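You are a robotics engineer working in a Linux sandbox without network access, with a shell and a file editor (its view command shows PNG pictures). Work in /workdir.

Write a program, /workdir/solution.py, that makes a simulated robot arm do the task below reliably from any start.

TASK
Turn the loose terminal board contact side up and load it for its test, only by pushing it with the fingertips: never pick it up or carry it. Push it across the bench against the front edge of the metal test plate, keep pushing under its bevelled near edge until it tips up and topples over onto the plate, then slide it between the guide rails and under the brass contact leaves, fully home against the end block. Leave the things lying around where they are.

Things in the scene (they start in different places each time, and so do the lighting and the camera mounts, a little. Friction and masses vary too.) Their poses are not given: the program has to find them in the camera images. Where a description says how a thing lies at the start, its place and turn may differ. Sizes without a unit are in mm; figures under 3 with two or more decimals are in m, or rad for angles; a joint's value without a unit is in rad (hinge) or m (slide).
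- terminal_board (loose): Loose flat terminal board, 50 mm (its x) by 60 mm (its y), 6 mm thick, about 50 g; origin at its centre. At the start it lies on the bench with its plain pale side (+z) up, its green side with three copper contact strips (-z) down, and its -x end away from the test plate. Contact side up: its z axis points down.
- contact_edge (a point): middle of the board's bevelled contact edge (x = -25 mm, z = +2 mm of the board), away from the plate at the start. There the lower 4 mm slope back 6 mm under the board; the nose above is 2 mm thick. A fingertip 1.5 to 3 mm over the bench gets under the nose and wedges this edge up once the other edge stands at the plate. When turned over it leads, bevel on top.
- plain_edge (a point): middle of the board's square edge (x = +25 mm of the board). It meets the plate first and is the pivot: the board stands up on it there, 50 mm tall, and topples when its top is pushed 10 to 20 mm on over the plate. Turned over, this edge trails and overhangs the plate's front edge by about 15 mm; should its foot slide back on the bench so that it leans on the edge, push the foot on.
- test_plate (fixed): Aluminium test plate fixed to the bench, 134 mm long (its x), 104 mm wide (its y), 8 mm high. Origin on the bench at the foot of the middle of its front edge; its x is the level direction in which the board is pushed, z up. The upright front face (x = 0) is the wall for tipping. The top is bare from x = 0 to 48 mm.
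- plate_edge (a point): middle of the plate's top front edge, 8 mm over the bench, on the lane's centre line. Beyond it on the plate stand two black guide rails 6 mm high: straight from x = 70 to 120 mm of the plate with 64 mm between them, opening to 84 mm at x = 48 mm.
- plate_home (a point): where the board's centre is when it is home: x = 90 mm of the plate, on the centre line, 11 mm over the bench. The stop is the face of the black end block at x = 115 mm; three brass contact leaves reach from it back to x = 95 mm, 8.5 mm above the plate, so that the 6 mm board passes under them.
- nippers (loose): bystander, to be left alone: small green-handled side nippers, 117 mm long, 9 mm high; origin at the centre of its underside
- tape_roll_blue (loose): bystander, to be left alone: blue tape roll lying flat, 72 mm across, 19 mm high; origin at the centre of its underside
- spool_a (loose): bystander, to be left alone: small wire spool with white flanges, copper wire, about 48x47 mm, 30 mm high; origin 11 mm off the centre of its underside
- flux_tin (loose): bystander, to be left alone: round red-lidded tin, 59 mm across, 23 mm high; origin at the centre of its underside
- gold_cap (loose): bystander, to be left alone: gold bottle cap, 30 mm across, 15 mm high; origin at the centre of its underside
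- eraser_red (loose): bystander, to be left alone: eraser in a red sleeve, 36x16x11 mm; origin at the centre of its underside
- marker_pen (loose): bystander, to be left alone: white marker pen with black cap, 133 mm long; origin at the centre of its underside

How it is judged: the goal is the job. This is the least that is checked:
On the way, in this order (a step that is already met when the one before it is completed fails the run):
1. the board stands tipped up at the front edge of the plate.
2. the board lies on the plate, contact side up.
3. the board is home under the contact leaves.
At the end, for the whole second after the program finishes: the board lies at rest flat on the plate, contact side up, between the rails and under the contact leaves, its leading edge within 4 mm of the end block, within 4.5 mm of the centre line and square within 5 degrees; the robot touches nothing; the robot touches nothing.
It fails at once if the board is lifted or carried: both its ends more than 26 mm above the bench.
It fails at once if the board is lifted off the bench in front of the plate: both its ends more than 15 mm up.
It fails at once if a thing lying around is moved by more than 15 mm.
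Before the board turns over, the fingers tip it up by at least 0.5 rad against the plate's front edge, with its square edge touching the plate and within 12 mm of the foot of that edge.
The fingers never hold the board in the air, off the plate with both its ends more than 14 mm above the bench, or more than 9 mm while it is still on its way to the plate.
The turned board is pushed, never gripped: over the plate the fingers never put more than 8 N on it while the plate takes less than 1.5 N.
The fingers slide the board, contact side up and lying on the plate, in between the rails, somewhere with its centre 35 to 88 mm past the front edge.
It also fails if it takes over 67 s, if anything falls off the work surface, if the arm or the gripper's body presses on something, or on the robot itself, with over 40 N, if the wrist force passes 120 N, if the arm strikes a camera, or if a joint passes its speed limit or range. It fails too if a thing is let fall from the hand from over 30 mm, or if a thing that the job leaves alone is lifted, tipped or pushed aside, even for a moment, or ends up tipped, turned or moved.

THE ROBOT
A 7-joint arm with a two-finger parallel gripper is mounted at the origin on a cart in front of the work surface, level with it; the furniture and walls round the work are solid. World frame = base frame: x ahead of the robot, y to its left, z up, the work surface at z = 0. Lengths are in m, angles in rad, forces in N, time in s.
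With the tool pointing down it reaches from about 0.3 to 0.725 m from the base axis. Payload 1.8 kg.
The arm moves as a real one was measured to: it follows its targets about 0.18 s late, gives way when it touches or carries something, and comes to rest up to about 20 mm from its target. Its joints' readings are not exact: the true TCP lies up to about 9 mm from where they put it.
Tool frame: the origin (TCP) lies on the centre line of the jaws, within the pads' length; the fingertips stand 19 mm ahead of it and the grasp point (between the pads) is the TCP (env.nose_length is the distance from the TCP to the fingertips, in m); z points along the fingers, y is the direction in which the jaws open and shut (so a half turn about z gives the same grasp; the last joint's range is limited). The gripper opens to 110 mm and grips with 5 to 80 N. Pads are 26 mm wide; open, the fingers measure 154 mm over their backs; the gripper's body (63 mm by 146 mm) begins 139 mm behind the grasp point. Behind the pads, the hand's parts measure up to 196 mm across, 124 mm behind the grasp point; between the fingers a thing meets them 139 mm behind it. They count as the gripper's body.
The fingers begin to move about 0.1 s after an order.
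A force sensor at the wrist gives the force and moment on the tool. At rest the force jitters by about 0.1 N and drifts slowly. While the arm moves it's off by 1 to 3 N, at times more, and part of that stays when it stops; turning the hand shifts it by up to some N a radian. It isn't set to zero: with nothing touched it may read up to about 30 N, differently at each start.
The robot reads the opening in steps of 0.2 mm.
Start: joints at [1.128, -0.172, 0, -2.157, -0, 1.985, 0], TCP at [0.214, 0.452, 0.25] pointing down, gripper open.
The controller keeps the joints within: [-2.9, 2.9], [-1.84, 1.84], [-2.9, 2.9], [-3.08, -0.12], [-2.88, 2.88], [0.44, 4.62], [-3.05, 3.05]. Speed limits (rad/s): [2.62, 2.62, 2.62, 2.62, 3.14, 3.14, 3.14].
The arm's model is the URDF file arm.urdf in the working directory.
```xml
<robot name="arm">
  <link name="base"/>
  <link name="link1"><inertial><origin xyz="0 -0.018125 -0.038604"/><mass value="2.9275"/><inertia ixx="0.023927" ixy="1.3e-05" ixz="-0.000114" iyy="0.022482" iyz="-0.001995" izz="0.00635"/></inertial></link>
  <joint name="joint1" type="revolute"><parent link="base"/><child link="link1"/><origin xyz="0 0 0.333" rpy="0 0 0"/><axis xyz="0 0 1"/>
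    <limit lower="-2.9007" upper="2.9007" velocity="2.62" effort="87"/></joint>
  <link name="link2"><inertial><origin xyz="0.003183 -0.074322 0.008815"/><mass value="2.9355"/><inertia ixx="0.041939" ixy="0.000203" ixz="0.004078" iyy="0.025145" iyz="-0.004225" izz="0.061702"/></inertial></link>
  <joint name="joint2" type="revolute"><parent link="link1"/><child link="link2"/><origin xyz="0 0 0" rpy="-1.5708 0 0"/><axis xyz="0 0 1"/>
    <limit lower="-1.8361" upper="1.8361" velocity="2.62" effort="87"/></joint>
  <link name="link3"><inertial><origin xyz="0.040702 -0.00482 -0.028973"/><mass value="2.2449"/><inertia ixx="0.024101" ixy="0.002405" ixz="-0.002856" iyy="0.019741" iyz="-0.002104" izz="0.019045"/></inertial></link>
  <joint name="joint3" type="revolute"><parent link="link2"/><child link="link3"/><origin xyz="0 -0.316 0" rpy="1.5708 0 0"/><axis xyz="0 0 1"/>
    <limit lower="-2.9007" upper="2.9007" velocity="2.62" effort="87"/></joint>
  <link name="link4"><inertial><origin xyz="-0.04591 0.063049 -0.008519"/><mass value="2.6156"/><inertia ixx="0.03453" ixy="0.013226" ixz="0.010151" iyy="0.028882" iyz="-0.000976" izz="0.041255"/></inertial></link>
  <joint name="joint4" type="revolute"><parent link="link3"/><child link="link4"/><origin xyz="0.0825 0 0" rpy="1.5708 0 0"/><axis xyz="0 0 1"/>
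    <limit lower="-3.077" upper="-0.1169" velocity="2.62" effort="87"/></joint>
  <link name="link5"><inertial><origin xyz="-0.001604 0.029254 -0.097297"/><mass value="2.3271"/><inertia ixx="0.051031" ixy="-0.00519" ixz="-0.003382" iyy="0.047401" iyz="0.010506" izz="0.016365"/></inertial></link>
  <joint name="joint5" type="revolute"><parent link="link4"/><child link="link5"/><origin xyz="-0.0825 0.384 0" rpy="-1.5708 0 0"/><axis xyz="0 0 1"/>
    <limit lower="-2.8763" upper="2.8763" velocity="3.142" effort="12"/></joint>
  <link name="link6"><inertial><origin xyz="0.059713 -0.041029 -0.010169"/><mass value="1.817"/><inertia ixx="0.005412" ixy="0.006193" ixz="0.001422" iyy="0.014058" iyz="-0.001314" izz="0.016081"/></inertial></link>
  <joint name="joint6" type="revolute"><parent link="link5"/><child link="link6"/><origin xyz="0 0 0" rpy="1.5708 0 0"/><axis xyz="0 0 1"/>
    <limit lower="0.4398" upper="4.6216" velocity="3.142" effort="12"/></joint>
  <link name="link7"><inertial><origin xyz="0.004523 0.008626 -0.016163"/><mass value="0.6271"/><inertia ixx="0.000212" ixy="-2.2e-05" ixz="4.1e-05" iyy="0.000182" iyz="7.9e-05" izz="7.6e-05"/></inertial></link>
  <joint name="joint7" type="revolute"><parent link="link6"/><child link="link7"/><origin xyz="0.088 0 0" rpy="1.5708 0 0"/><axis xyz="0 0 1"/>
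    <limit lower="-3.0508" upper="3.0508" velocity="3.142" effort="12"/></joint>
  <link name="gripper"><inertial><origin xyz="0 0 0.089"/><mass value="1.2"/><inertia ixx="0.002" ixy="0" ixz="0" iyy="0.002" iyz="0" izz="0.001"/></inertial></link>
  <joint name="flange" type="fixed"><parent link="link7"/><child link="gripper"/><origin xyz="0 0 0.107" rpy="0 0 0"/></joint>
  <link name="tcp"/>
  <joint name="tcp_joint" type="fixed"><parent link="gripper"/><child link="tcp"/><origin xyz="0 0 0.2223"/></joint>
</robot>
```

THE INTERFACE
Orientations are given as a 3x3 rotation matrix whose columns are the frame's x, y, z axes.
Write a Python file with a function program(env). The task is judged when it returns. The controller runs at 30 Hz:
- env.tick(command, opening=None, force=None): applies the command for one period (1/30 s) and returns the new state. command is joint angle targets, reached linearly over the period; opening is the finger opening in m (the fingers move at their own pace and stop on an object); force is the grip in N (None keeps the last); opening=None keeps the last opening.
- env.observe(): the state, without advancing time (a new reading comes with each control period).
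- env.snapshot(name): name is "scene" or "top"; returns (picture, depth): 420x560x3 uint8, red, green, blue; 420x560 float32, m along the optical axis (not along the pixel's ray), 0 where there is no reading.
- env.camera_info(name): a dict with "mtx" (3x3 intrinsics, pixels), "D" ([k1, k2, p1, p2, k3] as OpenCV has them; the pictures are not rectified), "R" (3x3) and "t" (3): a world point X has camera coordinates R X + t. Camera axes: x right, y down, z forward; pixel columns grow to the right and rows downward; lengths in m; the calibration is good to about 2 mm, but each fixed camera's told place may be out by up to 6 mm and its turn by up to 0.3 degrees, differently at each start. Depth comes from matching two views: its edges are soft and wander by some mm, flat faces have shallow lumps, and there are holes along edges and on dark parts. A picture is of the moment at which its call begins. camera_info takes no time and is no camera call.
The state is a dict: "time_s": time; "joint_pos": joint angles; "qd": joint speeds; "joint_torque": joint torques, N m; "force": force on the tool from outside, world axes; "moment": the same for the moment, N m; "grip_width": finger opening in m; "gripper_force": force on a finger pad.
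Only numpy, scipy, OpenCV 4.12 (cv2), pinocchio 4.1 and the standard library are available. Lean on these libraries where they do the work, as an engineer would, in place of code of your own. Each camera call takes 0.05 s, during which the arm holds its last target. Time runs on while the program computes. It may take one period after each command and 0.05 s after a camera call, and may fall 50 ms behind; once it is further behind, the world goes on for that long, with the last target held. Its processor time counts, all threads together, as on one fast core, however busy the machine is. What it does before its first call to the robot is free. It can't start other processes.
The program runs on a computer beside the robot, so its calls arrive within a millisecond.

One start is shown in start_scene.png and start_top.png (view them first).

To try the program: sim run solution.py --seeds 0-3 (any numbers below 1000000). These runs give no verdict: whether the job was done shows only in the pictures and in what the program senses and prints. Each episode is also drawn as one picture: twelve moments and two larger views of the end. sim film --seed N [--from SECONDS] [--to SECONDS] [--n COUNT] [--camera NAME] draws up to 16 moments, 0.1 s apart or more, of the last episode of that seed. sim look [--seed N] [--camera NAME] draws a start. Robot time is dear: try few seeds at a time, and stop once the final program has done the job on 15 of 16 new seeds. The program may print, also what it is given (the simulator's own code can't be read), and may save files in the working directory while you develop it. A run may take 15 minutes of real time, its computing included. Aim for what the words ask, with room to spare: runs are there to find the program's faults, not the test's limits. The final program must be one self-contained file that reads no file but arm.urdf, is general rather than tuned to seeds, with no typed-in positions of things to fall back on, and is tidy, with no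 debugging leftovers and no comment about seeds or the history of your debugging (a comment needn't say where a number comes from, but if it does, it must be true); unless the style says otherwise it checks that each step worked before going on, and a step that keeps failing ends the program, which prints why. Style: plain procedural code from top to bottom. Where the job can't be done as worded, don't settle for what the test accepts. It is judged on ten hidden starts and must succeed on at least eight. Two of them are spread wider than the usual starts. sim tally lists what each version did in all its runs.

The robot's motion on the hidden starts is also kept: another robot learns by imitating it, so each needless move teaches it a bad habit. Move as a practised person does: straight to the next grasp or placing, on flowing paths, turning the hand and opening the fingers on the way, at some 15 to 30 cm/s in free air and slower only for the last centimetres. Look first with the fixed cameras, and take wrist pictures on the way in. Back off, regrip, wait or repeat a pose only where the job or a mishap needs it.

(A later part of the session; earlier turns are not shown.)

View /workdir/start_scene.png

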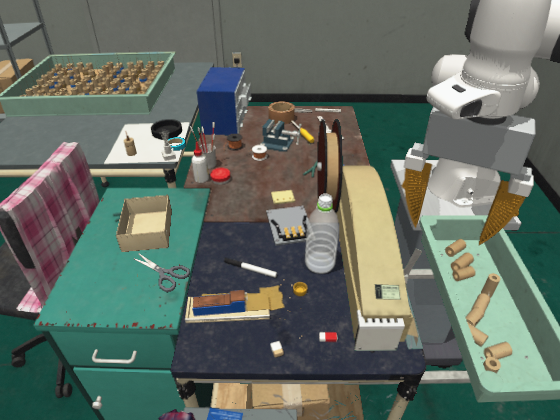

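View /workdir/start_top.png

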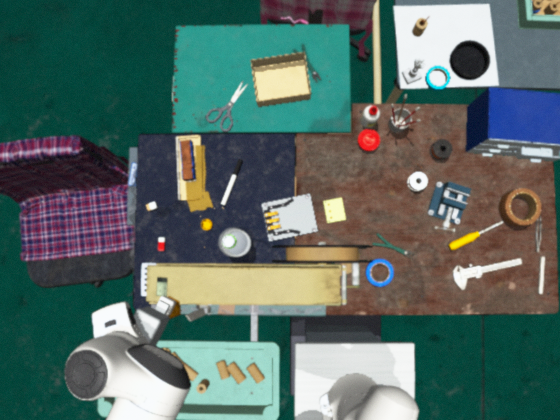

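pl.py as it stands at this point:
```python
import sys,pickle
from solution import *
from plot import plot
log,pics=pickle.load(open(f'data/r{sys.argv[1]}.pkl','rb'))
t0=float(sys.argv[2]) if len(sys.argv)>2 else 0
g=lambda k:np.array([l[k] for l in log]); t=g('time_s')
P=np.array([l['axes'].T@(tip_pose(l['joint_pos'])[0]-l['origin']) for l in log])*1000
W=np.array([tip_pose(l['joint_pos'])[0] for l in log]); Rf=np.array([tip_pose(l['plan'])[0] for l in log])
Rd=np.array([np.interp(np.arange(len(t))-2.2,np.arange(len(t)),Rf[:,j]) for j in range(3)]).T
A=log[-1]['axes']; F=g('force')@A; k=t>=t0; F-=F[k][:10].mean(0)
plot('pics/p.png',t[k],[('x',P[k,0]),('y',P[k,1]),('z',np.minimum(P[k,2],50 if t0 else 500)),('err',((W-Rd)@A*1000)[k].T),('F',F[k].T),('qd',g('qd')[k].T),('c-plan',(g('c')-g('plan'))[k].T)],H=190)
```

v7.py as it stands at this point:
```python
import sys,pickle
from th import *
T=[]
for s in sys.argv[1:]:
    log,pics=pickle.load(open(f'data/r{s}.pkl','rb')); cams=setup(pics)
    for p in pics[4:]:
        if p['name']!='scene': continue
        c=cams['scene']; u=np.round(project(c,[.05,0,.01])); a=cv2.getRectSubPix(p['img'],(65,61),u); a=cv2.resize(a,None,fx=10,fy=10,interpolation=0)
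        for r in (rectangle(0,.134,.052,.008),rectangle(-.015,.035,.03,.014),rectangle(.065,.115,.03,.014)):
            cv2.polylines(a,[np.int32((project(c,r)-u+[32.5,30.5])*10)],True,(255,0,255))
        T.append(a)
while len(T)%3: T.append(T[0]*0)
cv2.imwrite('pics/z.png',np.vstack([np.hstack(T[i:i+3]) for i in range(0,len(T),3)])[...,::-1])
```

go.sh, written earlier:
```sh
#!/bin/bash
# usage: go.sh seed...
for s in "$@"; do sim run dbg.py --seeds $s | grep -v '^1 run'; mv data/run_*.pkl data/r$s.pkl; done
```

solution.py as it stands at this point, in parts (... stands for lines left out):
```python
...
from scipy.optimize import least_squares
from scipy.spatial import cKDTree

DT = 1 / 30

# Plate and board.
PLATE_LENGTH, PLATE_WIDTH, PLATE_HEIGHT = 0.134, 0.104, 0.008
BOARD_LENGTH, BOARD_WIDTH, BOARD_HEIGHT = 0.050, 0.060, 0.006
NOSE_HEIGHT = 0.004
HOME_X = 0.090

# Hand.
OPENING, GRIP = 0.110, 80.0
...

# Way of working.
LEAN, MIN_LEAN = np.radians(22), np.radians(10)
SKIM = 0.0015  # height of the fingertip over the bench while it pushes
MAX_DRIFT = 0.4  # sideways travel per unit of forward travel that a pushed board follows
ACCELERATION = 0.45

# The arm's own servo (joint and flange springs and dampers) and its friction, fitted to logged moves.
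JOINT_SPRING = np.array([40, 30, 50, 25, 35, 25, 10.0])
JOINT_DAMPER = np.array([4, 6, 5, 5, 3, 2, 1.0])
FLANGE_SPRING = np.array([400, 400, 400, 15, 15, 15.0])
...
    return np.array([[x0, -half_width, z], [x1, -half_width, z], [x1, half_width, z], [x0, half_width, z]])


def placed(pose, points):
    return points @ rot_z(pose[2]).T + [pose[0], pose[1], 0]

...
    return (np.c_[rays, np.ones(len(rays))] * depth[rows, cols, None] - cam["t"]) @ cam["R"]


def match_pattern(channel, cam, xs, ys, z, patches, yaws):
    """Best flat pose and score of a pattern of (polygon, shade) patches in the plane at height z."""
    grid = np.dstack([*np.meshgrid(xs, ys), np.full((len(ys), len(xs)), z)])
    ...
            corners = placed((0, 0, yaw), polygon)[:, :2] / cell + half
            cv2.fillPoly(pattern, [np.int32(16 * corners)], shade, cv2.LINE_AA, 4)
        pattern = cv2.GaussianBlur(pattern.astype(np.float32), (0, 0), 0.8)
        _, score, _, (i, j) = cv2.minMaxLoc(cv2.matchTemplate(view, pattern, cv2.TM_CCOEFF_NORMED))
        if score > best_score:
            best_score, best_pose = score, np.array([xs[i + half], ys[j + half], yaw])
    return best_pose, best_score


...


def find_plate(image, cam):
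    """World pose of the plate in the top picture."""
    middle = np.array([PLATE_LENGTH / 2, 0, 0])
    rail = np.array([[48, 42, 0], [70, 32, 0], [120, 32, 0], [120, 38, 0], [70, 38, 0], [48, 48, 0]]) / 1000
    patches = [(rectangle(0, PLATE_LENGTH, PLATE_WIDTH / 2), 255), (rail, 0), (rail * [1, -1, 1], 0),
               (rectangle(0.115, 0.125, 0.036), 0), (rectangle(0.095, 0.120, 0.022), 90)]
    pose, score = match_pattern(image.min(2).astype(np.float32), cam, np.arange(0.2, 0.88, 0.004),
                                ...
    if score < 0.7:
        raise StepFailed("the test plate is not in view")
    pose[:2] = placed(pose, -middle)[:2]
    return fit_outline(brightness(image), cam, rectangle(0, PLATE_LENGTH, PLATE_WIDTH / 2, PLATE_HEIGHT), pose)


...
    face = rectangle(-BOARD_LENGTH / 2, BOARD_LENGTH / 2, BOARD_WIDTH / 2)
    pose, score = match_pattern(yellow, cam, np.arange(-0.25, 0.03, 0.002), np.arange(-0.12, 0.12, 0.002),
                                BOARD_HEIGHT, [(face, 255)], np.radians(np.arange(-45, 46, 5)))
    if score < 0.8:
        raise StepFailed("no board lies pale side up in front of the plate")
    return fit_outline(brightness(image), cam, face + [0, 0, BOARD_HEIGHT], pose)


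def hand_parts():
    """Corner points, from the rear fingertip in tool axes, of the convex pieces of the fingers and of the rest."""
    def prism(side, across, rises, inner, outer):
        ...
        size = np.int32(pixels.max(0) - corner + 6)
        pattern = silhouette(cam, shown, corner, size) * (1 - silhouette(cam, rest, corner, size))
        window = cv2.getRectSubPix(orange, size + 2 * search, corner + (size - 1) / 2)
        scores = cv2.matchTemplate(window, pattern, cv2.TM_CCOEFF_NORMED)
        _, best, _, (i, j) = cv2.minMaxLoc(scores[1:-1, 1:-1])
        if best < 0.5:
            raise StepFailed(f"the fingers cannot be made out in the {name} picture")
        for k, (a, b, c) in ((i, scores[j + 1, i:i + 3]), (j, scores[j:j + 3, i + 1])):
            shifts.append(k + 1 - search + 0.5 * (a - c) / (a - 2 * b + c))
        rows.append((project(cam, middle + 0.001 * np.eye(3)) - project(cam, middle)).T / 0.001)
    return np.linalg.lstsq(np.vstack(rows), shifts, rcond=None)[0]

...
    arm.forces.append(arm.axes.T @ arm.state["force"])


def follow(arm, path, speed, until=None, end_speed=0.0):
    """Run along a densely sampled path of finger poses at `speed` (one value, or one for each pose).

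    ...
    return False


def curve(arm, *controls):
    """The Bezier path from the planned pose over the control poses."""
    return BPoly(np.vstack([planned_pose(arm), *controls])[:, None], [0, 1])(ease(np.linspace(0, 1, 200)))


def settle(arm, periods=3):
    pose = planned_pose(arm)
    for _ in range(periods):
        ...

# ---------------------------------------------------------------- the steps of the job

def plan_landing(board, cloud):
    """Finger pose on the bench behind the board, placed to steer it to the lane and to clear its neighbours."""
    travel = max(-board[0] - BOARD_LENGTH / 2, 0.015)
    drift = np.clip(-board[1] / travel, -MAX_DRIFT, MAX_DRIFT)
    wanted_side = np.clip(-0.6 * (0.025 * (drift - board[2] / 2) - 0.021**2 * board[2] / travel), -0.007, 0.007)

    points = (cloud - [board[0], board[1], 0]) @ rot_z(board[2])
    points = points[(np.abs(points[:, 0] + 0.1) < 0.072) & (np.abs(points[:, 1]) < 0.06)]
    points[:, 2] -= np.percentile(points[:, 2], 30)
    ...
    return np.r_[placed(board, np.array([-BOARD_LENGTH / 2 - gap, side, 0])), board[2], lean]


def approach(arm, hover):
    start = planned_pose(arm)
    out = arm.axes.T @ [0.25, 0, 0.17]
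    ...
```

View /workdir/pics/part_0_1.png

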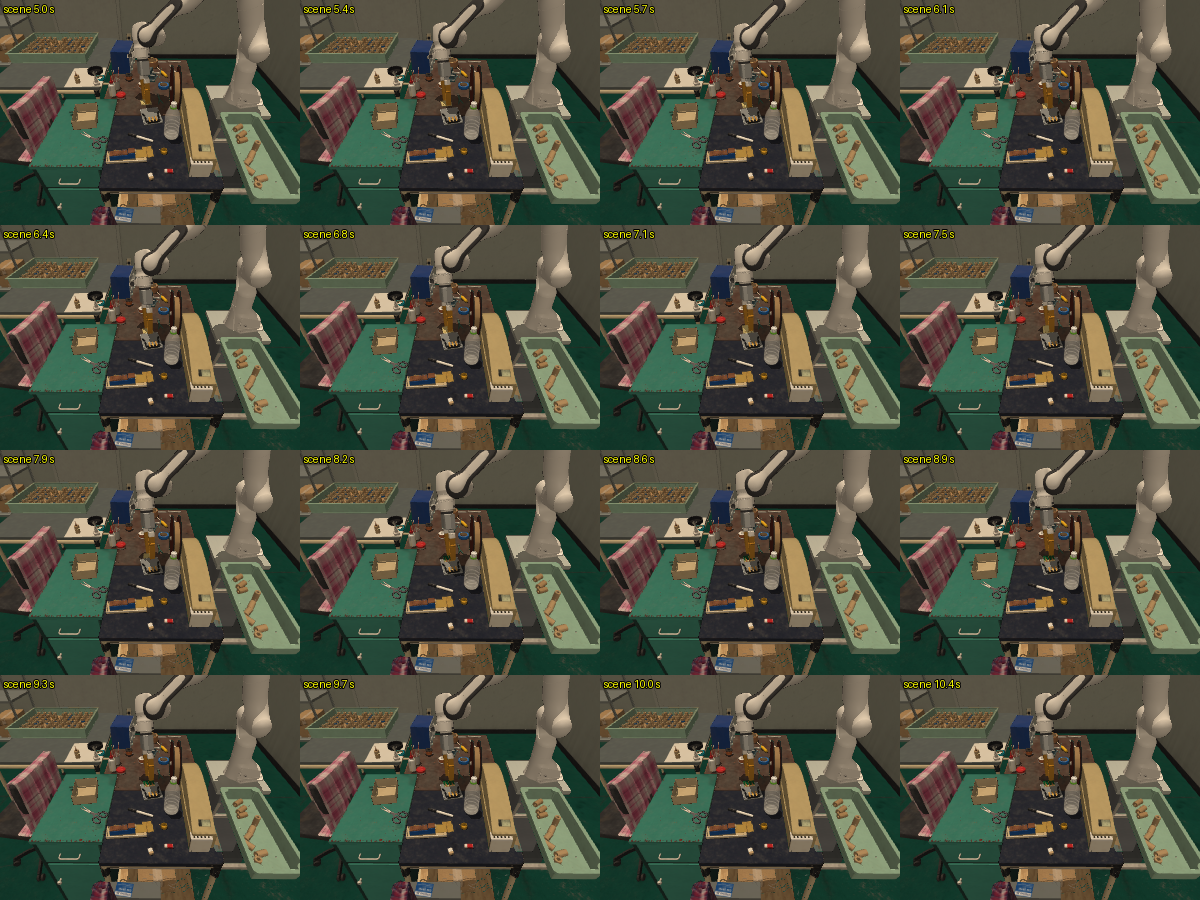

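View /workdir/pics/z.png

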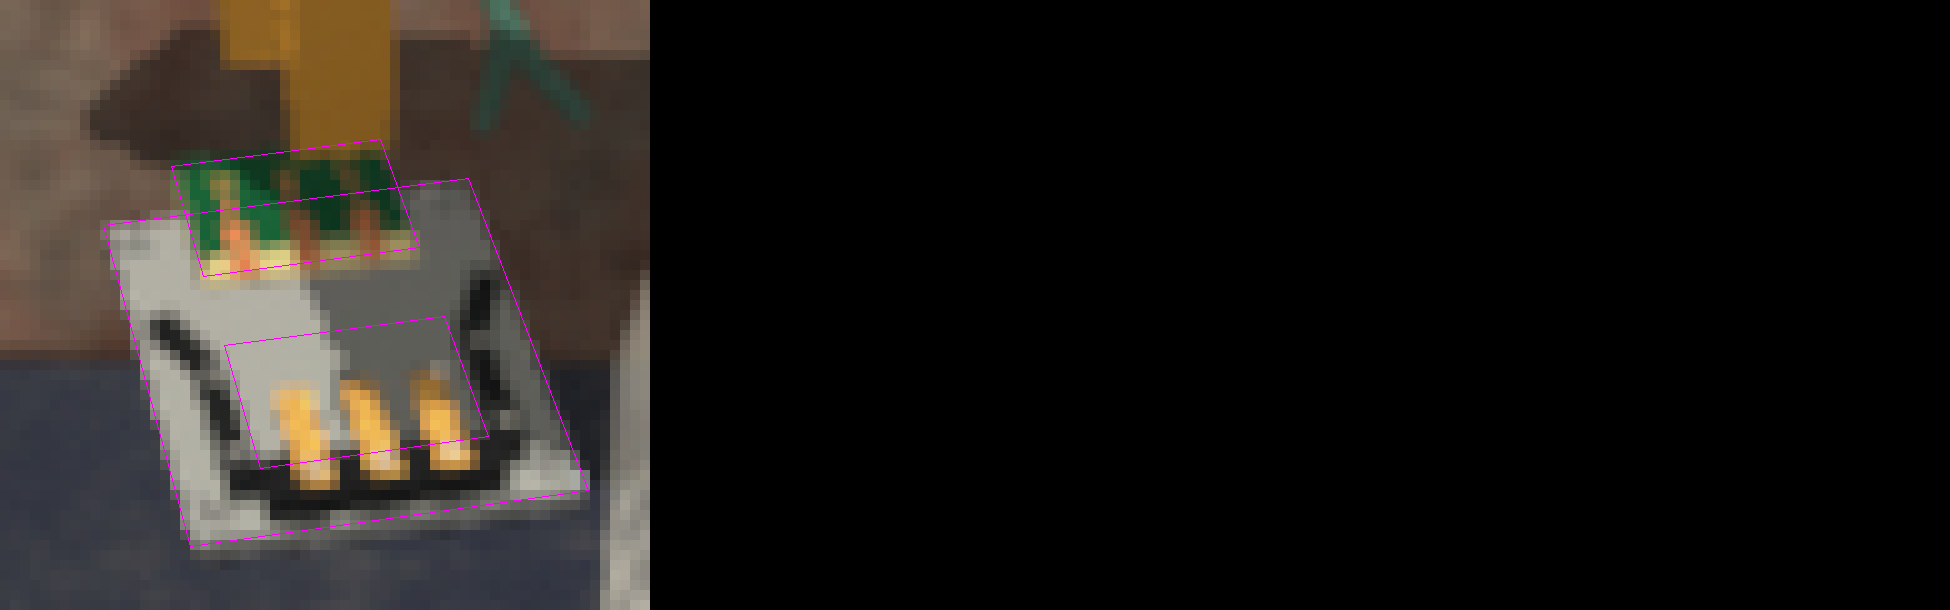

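```bash
cd /workdir; python - <<'E'
s=open('solution.py').read()
s=s[:s.index('def approach(')]
s=s.replace('''def hand_parts(''','''def find_turned_board(image, cam):
    """Flat pose of the board lying green side up in the lane, and whether it leans on the plate's edge."""
    red, green, blue = cv2.split(image.astype(np.float32))
    greenness = np.clip((green - np.maximum(red, blue)) / (green + 15), 0, 0.25)
    found = []
    for length in (GREEN_LENGTH, 1.4 * GREEN_LENGTH):  # leaning, it looks longer from the scene camera
        x0, x1 = -length / 2, length / 2
        patches = [(rectangle(x0, x1, BOARD_WIDTH / 2), 255)]
        for y in (-STRIP_PITCH, 0, STRIP_PITCH):
            patches += [(rectangle(x0 + 0.006, x1, 0.002) + [0, y, 0], 0), (rectangle(0, x1, 0.004) + [0, y, 0], 0)]
        found.append(match_pattern(greenness, cam, np.arange(-0.07, 0.15, 0.0015), np.arange(-0.075, 0.075, 0.0015),
                                   PLATE_HEIGHT + BOARD_HEIGHT, patches, np.radians(np.arange(-24, 25, 3))))
    (flat, flat_score), (leaning, leaning_score) = found
    if max(flat_score, leaning_score) < 0.5:
        raise StepFailed("the board does not lie contact side up on the plate")
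    if leaning_score > flat_score and leaning[0] < 0.005:
        return leaning, True
    return flat + [(BOARD_LENGTH - GREEN_LENGTH) / 2, 0, 0], False


def hand_parts(''')
s=s.replace("NOSE_HEIGHT = 0.004\n","NOSE_HEIGHT = 0.004\nGREEN_LENGTH, STRIP_PITCH = 0.044, 0.017\n")
s=s.replace("SKIM = 0.0015 ","SKIM = 0.0022 ")
s=s.replace("ACCELERATION = 0.45\n","ACCELERATION = 0.45\nHOVER, CRUISE = 0.045, 0.36  # fingertip heights: for sighting the hand, and of the control points of free moves\nTRIES = 3\n")
s=s.replace('''        _, score, _, (i, j) = cv2.minMaxLoc(cv2.matchTemplate(view, pattern, cv2.TM_CCOEFF_NORMED))
        if score > best_score:
            best_score, best_pose = score, np.array([xs[i + half], ys[j + half], yaw])
''','''        (i, j), score = best_match(view, pattern)
        if score > best_score:
            best_score, best_pose = score, np.array([xs[half] + i * cell, ys[half] + j * cell, yaw])
''')
s=s.replace('''def match_pattern(''','''def best_match(view, pattern):
    """Sub-pixel (column, row) of a pattern's corner in a view, and its correlation there."""
    scores = cv2.matchTemplate(view, pattern, cv2.TM_CCOEFF_NORMED)
    _, score, _, (i, j) = cv2.minMaxLoc(scores[1:-1, 1:-1])
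    before, after = scores[[j + 1, j], [i, i + 1]], scores[[j + 1, j + 2], [i + 2, i + 1]]
    fraction = 0.5 * (after - before) / np.maximum(2 * score - before - after, 1e-6)
    return np.array([i + 1, j + 1]) + np.clip(fraction, -0.5, 0.5), score


def match_pattern(''')
a=s.index("        scores = cv2.matchTemplate(window"); b=s.index("        rows.append(")
s=s[:a]+'''        place, score = best_match(window, pattern)
        if score < 0.5:
            raise StepFailed(f"the fingers cannot be made out in the {name} picture")
        shifts.extend(place - search)
'''+s[b:]
s=s.replace("    if score < 0.8:\n        raise StepFailed(\"no board","    if score < 0.65:\n        raise StepFailed(\"no board")
s=s.replace('''    """World pose of the plate in the top picture."""''','''    """World pose of the plate."""''')
s=s.replace("cam, rectangle(0, PLATE_LENGTH, PLATE_WIDTH / 2, PLATE_HEIGHT), pose)","cam, plate_top(), pose)")
s=s.replace('''def placed(''','''def plate_top():
    return rectangle(0, PLATE_LENGTH, PLATE_WIDTH / 2, PLATE_HEIGHT)


def placed(''').replace("patches = [(rectangle(0, PLATE_LENGTH, PLATE_WIDTH / 2), 255), (rail","patches = [(plate_top() * [1, 1, 0], 255), (rail")
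a=s.index("    travel = max(-board[0] - BOARD_LENGTH / 2, 0.015)"); b=s.index("    points = (cloud")
s=s[:a]+"    wanted_side = steering_side(board, -BOARD_LENGTH / 2)\n"+s[b:]
s=s.replace('''def plan_landing(''','''def steering_side(board, goal_x):
    """How far off the middle of its edge to push a board, so that it follows the finger to the centre line."""
    travel = max(goal_x - board[0], 0.015)
    drift = np.clip(-board[1] / travel, -MAX_DRIFT, MAX_DRIFT)
    gyration_squared = (BOARD_LENGTH**2 + BOARD_WIDTH**2) / 12
    centre_of_push = gyration_squared * board[2] / travel - BOARD_LENGTH / 2 * (drift - board[2] / 2)
    return np.clip(0.6 * centre_of_push, -0.007, 0.007)


def steering_path(board, contact, lean, goal_x, end_x):
    """Finger poses that push at `contact` (board frame), bring the board in line by goal_x and go on to end_x."""
    travel = max(goal_x - board[0], 0.005)
    shift = np.clip(-board[1], -MAX_DRIFT * travel, MAX_DRIFT * travel)
    path = []
    for x in np.arange(board[0], end_x, 0.0005):
        s = min((x - board[0]) / travel, 1)
        pose = (x, board[1] + s * shift, (1 - s) * board[2])
        path.append(np.r_[placed(pose, contact), pose[2], lean + s * (LEAN - lean)])
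    return np.array(path)


def plan_landing(''')
s=s.replace('''def settle(''','''def blend(*paths):
    """Join paths into one, evenly sampled and with its corners rounded off over a few millimetres."""
    path = np.vstack(paths)
    run = np.r_[0, np.cumsum(path_gaps(path))]
    even = np.arange(-0.004, run[-1] + 0.004, 0.0005)
    path = np.array([np.interp(even, run, column) for column in path.T]).T
    return gaussian_filter1d(path, 3, axis=0, mode="nearest")


def settle(''')
s=s.replace('''def follow(''','''def path_gaps(path):
    return np.linalg.norm(np.diff(path, axis=0) * [1, 1, 1, 0.05, 0.05], axis=1) + 1e-9


def follow(''')
a=s.index("def follow("); b=s.index("def curve(")
s=s[:a]+'''def follow(arm, path, speed, until=None):
    """Run from rest along a dense path of finger poses; `speed` is one limit, or one for each pose.

    Returns True if `until` cut the move short.
    """
    gaps = path_gaps(path)
    limit = np.broadcast_to(speed, len(path)).astype(float)
    limit[[0, -1]] = 0
    for i, gap in enumerate(gaps):
        limit[i + 1] = min(limit[i + 1], np.sqrt(limit[i]**2 + 2 * ACCELERATION * gap))
    for i, gap in reversed(list(enumerate(gaps))):
        limit[i] = min(limit[i], np.sqrt(limit[i + 1]**2 + 2 * ACCELERATION * gap))
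    times = np.r_[0, np.cumsum(2 * gaps / (limit[1:] + limit[:-1]))]
    for t in np.linspace(0, times[-1], int(times[-1] / DT) + 2)[1:]:
        step(arm, np.array([np.interp(t, times, column) for column in path.T]))
        if until and until():
            return True
    return False


'''+s[b:]
s+='''def approach(arm, landing):
    """Swing over the things on the bench and come down to just above the landing place."""
    start, hover = planned_pose(arm), landing + HOVER * UP
    controls = [hover + (min(CRUISE, start[2] + 0.13) - HOVER) * UP, hover]
    if np.linalg.norm(start[:2] - hover[:2]) > 0.25:
        ahead = np.r_[arm.axes.T @ [0.25, 0, 0], 0, 0]
        controls = [start + ahead + (CRUISE + 0.04 - start[2]) * UP, landing + CRUISE * UP, hover]
    follow(arm, curve(arm, *controls), 0.30)
    settle(arm)


def locate_hand(arm, cams):
    """Tie the joint readings to the plate by seeing where the fingers stand."""
    tip, rotation = tip_pose(arm.state["joint_pos"])
    images = {name: arm.env.snapshot(name)[0] for name in cams}
    offset = find_hand(images, cams, arm.axes.T @ (tip - arm.origin), arm.axes.T @ rotation)
    arm.origin = arm.origin - arm.axes @ offset


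def touch_bench(arm, landing):
    """Come down behind the board until the fingertip feels the bench, and take that as zero height."""
    path = curve(arm, *(landing + z * UP for z in (0.04, 0.03, 0.02, 0.01, -0.012)))
    speed = np.interp(path[:, 2], (0.005, 0.03), (0.015, 0.10))
    if not follow(arm, path, speed, until=lambda: finger_pose(arm)[2] < 0.012 and force_rise(arm, 2) > 1.3):
        raise StepFailed("the fingertip did not feel the bench")
    height = finger_pose(arm)[2]
    if height > 0.0045:
        raise StepFailed("the fingertip came down on something")
    arm.origin = arm.origin + [0, 0, height]
    return np.array([height])


def push_to_plate(arm, board):
    """Push the board square and on to the centre line, until it is felt to stop at the plate."""
    start = planned_pose(arm)
    side = ((start[:3] - [board[0], board[1], 0]) @ rot_z(board[2]))[1]
    contact = np.array([-BOARD_LENGTH / 2 + (NOSE_HEIGHT - SKIM) * np.tan(LEAN), side, SKIM])
    stop_x = -BOARD_LENGTH / 2
    push = steering_path(board, contact, start[4], stop_x - 0.002, stop_x + 0.014)
    path = blend(curve(arm, start + (SKIM - start[2]) * UP, push[0]), push)
    expected = stop_x + contact[0]
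    speed = np.interp(path[:, 0] - expected, (-0.018, -0.004), (0.06, 0.02))
    if not follow(arm, path, speed, until=lambda: finger_pose(arm)[0] > expected - 0.008 and force_rise(arm, 0) < -1.8):
        raise StepFailed("the board was not felt to meet the plate")
    seen = finger_pose(arm)
    arm.origin = arm.origin + arm.axes[:, 0] * (finger_pose(arm)[0] - expected)
    return seen


def tip_over(arm):
    """Keep pressing under the nose while rising about the square edge, then push the top over and draw back."""
    start = planned_pose(arm)
    angle = np.linspace(0, np.radians(40), 40)[:, None]
    arc = start + BOARD_LENGTH * ((1 - np.cos(angle)) * FORWARD + np.sin(angle) * UP)
    path = blend(arc, np.r_[0.006, arc[-1, 1:]])
    follow(arm, path, np.interp(path[:, 0], (-0.04, -0.03), (0.045, 0.06)))
    draw_back(arm, 0.038)


def draw_back(arm, distance):
    """Take the fingers off the board, far enough for the scene camera to see it under them."""
    start = planned_pose(arm)
    back = start - distance * FORWARD
    follow(arm, curve(arm, back, back + (max(0.038, start[0] * 0.7) - start[2]) * UP), 0.15)
    settle(arm, 2)


def look_at_lane(arm, cams):
    return find_turned_board(arm.env.snapshot("scene")[0], cams["scene"])


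def push_foot_on(arm, board):
    """Push the foot of a board that leans on the plate's edge, until the board drops flat on the plate."""
    behind = np.array([-0.052, board[1], SKIM + 0.001, 0, LEAN])
    above = behind + (planned_pose(arm)[2] - behind[2]) * UP
    follow(arm, blend(curve(arm, above, above, behind, behind), np.r_[-0.016, behind[1:]]), 0.05)
    draw_back(arm, 0.02)


def slide_home(arm, board):
    """Push the turned board between the rails until it stops, and return where its centre was felt to stop."""
    in_line_x = FUNNEL_X - BOARD_LENGTH / 2
    contact = np.array([-BOARD_LENGTH / 2, steering_side(board, in_line_x), PLATE_HEIGHT + BOARD_HEIGHT / 2])
    push = steering_path(board, contact, LEAN, in_line_x, HOME_X + 0.012)
    behind = push[0] - 0.012 * FORWARD
    path = blend(curve(arm, behind + 0.01 * UP, behind, behind, push[0]), push)
    ahead = path[:, 0] + BOARD_LENGTH / 2
    speed = np.minimum(np.interp(ahead, (HOME_X - 0.025, HOME_X - 0.005), (0.07, 0.02)), 0.07)
    speed[path[:, 2] > contact[2] + 0.008] = 0.12
    blocked = follow(arm, path, speed, until=lambda: finger_pose(arm)[0] > push[0, 0] and force_rise(arm, 0) < -2.2)
    centre_x = finger_pose(arm)[0] + BOARD_LENGTH / 2
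    draw_back(arm, 0.018)
    return np.array([centre_x if blocked else np.inf])


def program(env):
    # Look: each camera is tied to the plate as it sees it, which cancels the error in its told place.
    (top, depth), (scene, _) = env.snapshot("top"), env.snapshot("scene")
    top_cam, scene_cam = env.camera_info("top"), env.camera_info("scene")
    try:
        plate = find_plate(top, top_cam)
    except StepFailed as why:
        print("Stopped:", why)
        return
    plate_in_scene = fit_outline(brightness(scene), scene_cam, plate_top(), plate, sides=(0, 2, 3), reach=8)
    cams = {"top": seen_from(top_cam, plate), "scene": seen_from(scene_cam, plate_in_scene)}
    x, y, yaw = (plate + plate_in_scene) / 2
    state = env.observe()
    arm = SimpleNamespace(env=env, state=state, plan=[state["joint_pos"]] * 5, trim=np.zeros(7), forces=[],
                          origin=np.array([x, y, 0]), axes=rot_z(yaw))

    # Turn the board over on to the plate.
    for attempt in range(1, TRIES + 1):
        try:
            board = find_pale_board(top, cams["top"])
            landing = plan_landing(board, point_cloud(depth, cams["top"]))
            approach(arm, landing)
            locate_hand(arm, cams)
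            touch_bench(arm, landing)
            push_to_plate(arm, board)
            tip_over(arm)
            board, leaning = look_at_lane(arm, cams)
            break
        except StepFailed as why:
            print(f"Turning the board, try {attempt}: {why}")
            if arm.forces:
                stand_clear(arm)
            top, depth = env.snapshot("top")
    else:
        print("Stopped: the board could not be turned over")
        return

    # Slide it home.
    for attempt in range(1, TRIES + 1):
        try:
            if leaning:
                push_foot_on(arm, board)
                board, leaning = look_at_lane(arm, cams)
            if leaning:
                print(f"Sliding the board, try {attempt}: it still leans on the plate's edge")
                continue
            felt_x = slide_home(arm, board)
            board, leaning = look_at_lane(arm, cams)
        except StepFailed as why:
            print("Stopped:", why)
            return
        if abs(felt_x - HOME_X) < 0.003 and abs(board[0] - HOME_X) < 0.006:
            print("Done: the board is home, contact side up")
            return
        print(f"Sliding the board, try {attempt}: it stopped {1000 * (HOME_X - board[0]):.0f} mm short of home")
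    print("Stopped: the board would not slide home")
'''
s=s.replace('''def look_at_lane(''','''def stand_clear(arm):
    """After a mishap, rise and move back until the top camera sees the whole lane."""
    start = planned_pose(arm)
    high = np.array([-0.2, 0, 0.28, 0, LEAN])
    follow(arm, curve(arm, start + 0.03 * UP - 0.006 * FORWARD, start + (high[2] - start[2]) * UP, high), 0.25)
    settle(arm)


def look_at_lane(''')
s=s.replace("HOME_X = 0.090","FUNNEL_X, HOME_X = 0.066, 0.090")
s=s.replace("DT = 1 / 30\n","DT = 1 / 30\nFORWARD, UP = np.array([1, 0, 0, 0, 0]), np.array([0, 0, 1, 0, 0])\n")
open('solution.py','w').write(s)
E
./go.sh 1 9 14; python pl.py 9 3.5; python v7.py 1 9 14
```

View /workdir/pics/z.png

View /workdir/pics/p.png

```text
seed 1: ran (12.88 s, 0.15 s of it while the program computed)
  peaks (forces smoothed over 0.04 s; joint_speed as a share of its limit): {'wrist_N': 4.06, 'joint_speed': 0.26}
  printed:
    0.17 find_plate [ 525.   109.9 1783.1] cpu 0.06
    0.17 find_pale_board [-65.1  -4.2   1.8] 
    0.25 plan_landing [-97.1  -5.8   0.    1.8 384. ] 
    3.58 find_hand [11.3 -1.  -1.5] 
    4.92 touch_bench [-0.5] cpu 0.05
    6.15 push_to_plate [-51.2  -1.9   1.7   0.4 382.3] cpu 0.05
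    8.38 tip_over None cpu 0.08
    8.43 find_turned_board ['[10.1 -0.1  0. ]', 'False'] 
    11.53 slide_home [91.] cpu 0.12
    11.58 find_turned_board ['[89.6  0.1  0. ]', 'False'] 
    Done: the board is home, contact side up
seed 1 drawn, picture: /workdir/pics/film_31_1.png
seed 9: ran (13.07 s, 0.14 s of it while the program computed)
  peaks (forces smoothed over 0.04 s; joint_speed as a share of its limit): {'wrist_N': 3.76, 'joint_speed': 0.27}
  printed:
    0.17 find_plate [ 493.    -5.9 1728.9] cpu 0.06
    0.17 find_pale_board [-59.5   6.8 172.3] 
    0.24 plan_landing [-92.    6.9   0.  172.3 384. ] 
    3.81 find_hand [ 9.3 -3.  -0.4] 
    5.08 touch_bench [0.3] cpu 0.05
    6.28 push_to_plate [-51.2   5.5   1.8   0.9 381.5] cpu 0.05
    8.51 tip_over None cpu 0.08
    8.56 find_turned_board ['[7.9 2.7 0. ]', 'False'] 
    11.72 slide_home [91.] cpu 0.12
    11.78 find_turned_board ['[89.  1.  0.]', 'False'] 
    Done: the board is home, contact side up
seed 9 drawn, picture: /workdir/pics/film_32_9.png
seed 14: ran (19.03 s, 0.23 s of it while the program computed)
  peaks (forces smoothed over 0.04 s; joint_speed as a share of its limit): {'wrist_N': 4.14, 'joint_speed': 0.43}
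  printed:
    0.15 find_plate [ 634.3  141.7 1789.8] cpu 0.06
    0.15 find_pale_board [-63.2   0.6  86.2] 
    0.22 plan_landing [-92.6   4.1   0.   86.2 174.5] 
    Turning the board, try 1: the fingers cannot be made out in the top picture
    5.50 find_pale_board [-63.2   0.7  90. ] 
    5.57 plan_landing [-95.2  -0.5   0.   90.  384. ] 
    7.50 find_hand [12.4 -0.9  0.3] 
    8.53 touch_bench [4.] cpu 0.04
    9.73 push_to_plate [-51.2   1.1   1.8   0.6 382.5] cpu 0.05
    11.97 tip_over None cpu 0.08
    12.02 find_turned_board ['[10.   1.7  0. ]', 'False'] 
    15.48 slide_home [inf] cpu 0.14
    15.53 find_turned_board ['[87.8  0.4  0. ]', 'False'] 
    Sliding the board, try 1: it stopped 2 mm short of home
    17.63 slide_home [92.] cpu 0.08
    17.68 find_turned_board ['[89.9  0.2  0. ]', 'False'] 
    Done: the board is home, contact side up
seed 14 drawn, picture: /workdir/pics/film_33_14.png
```

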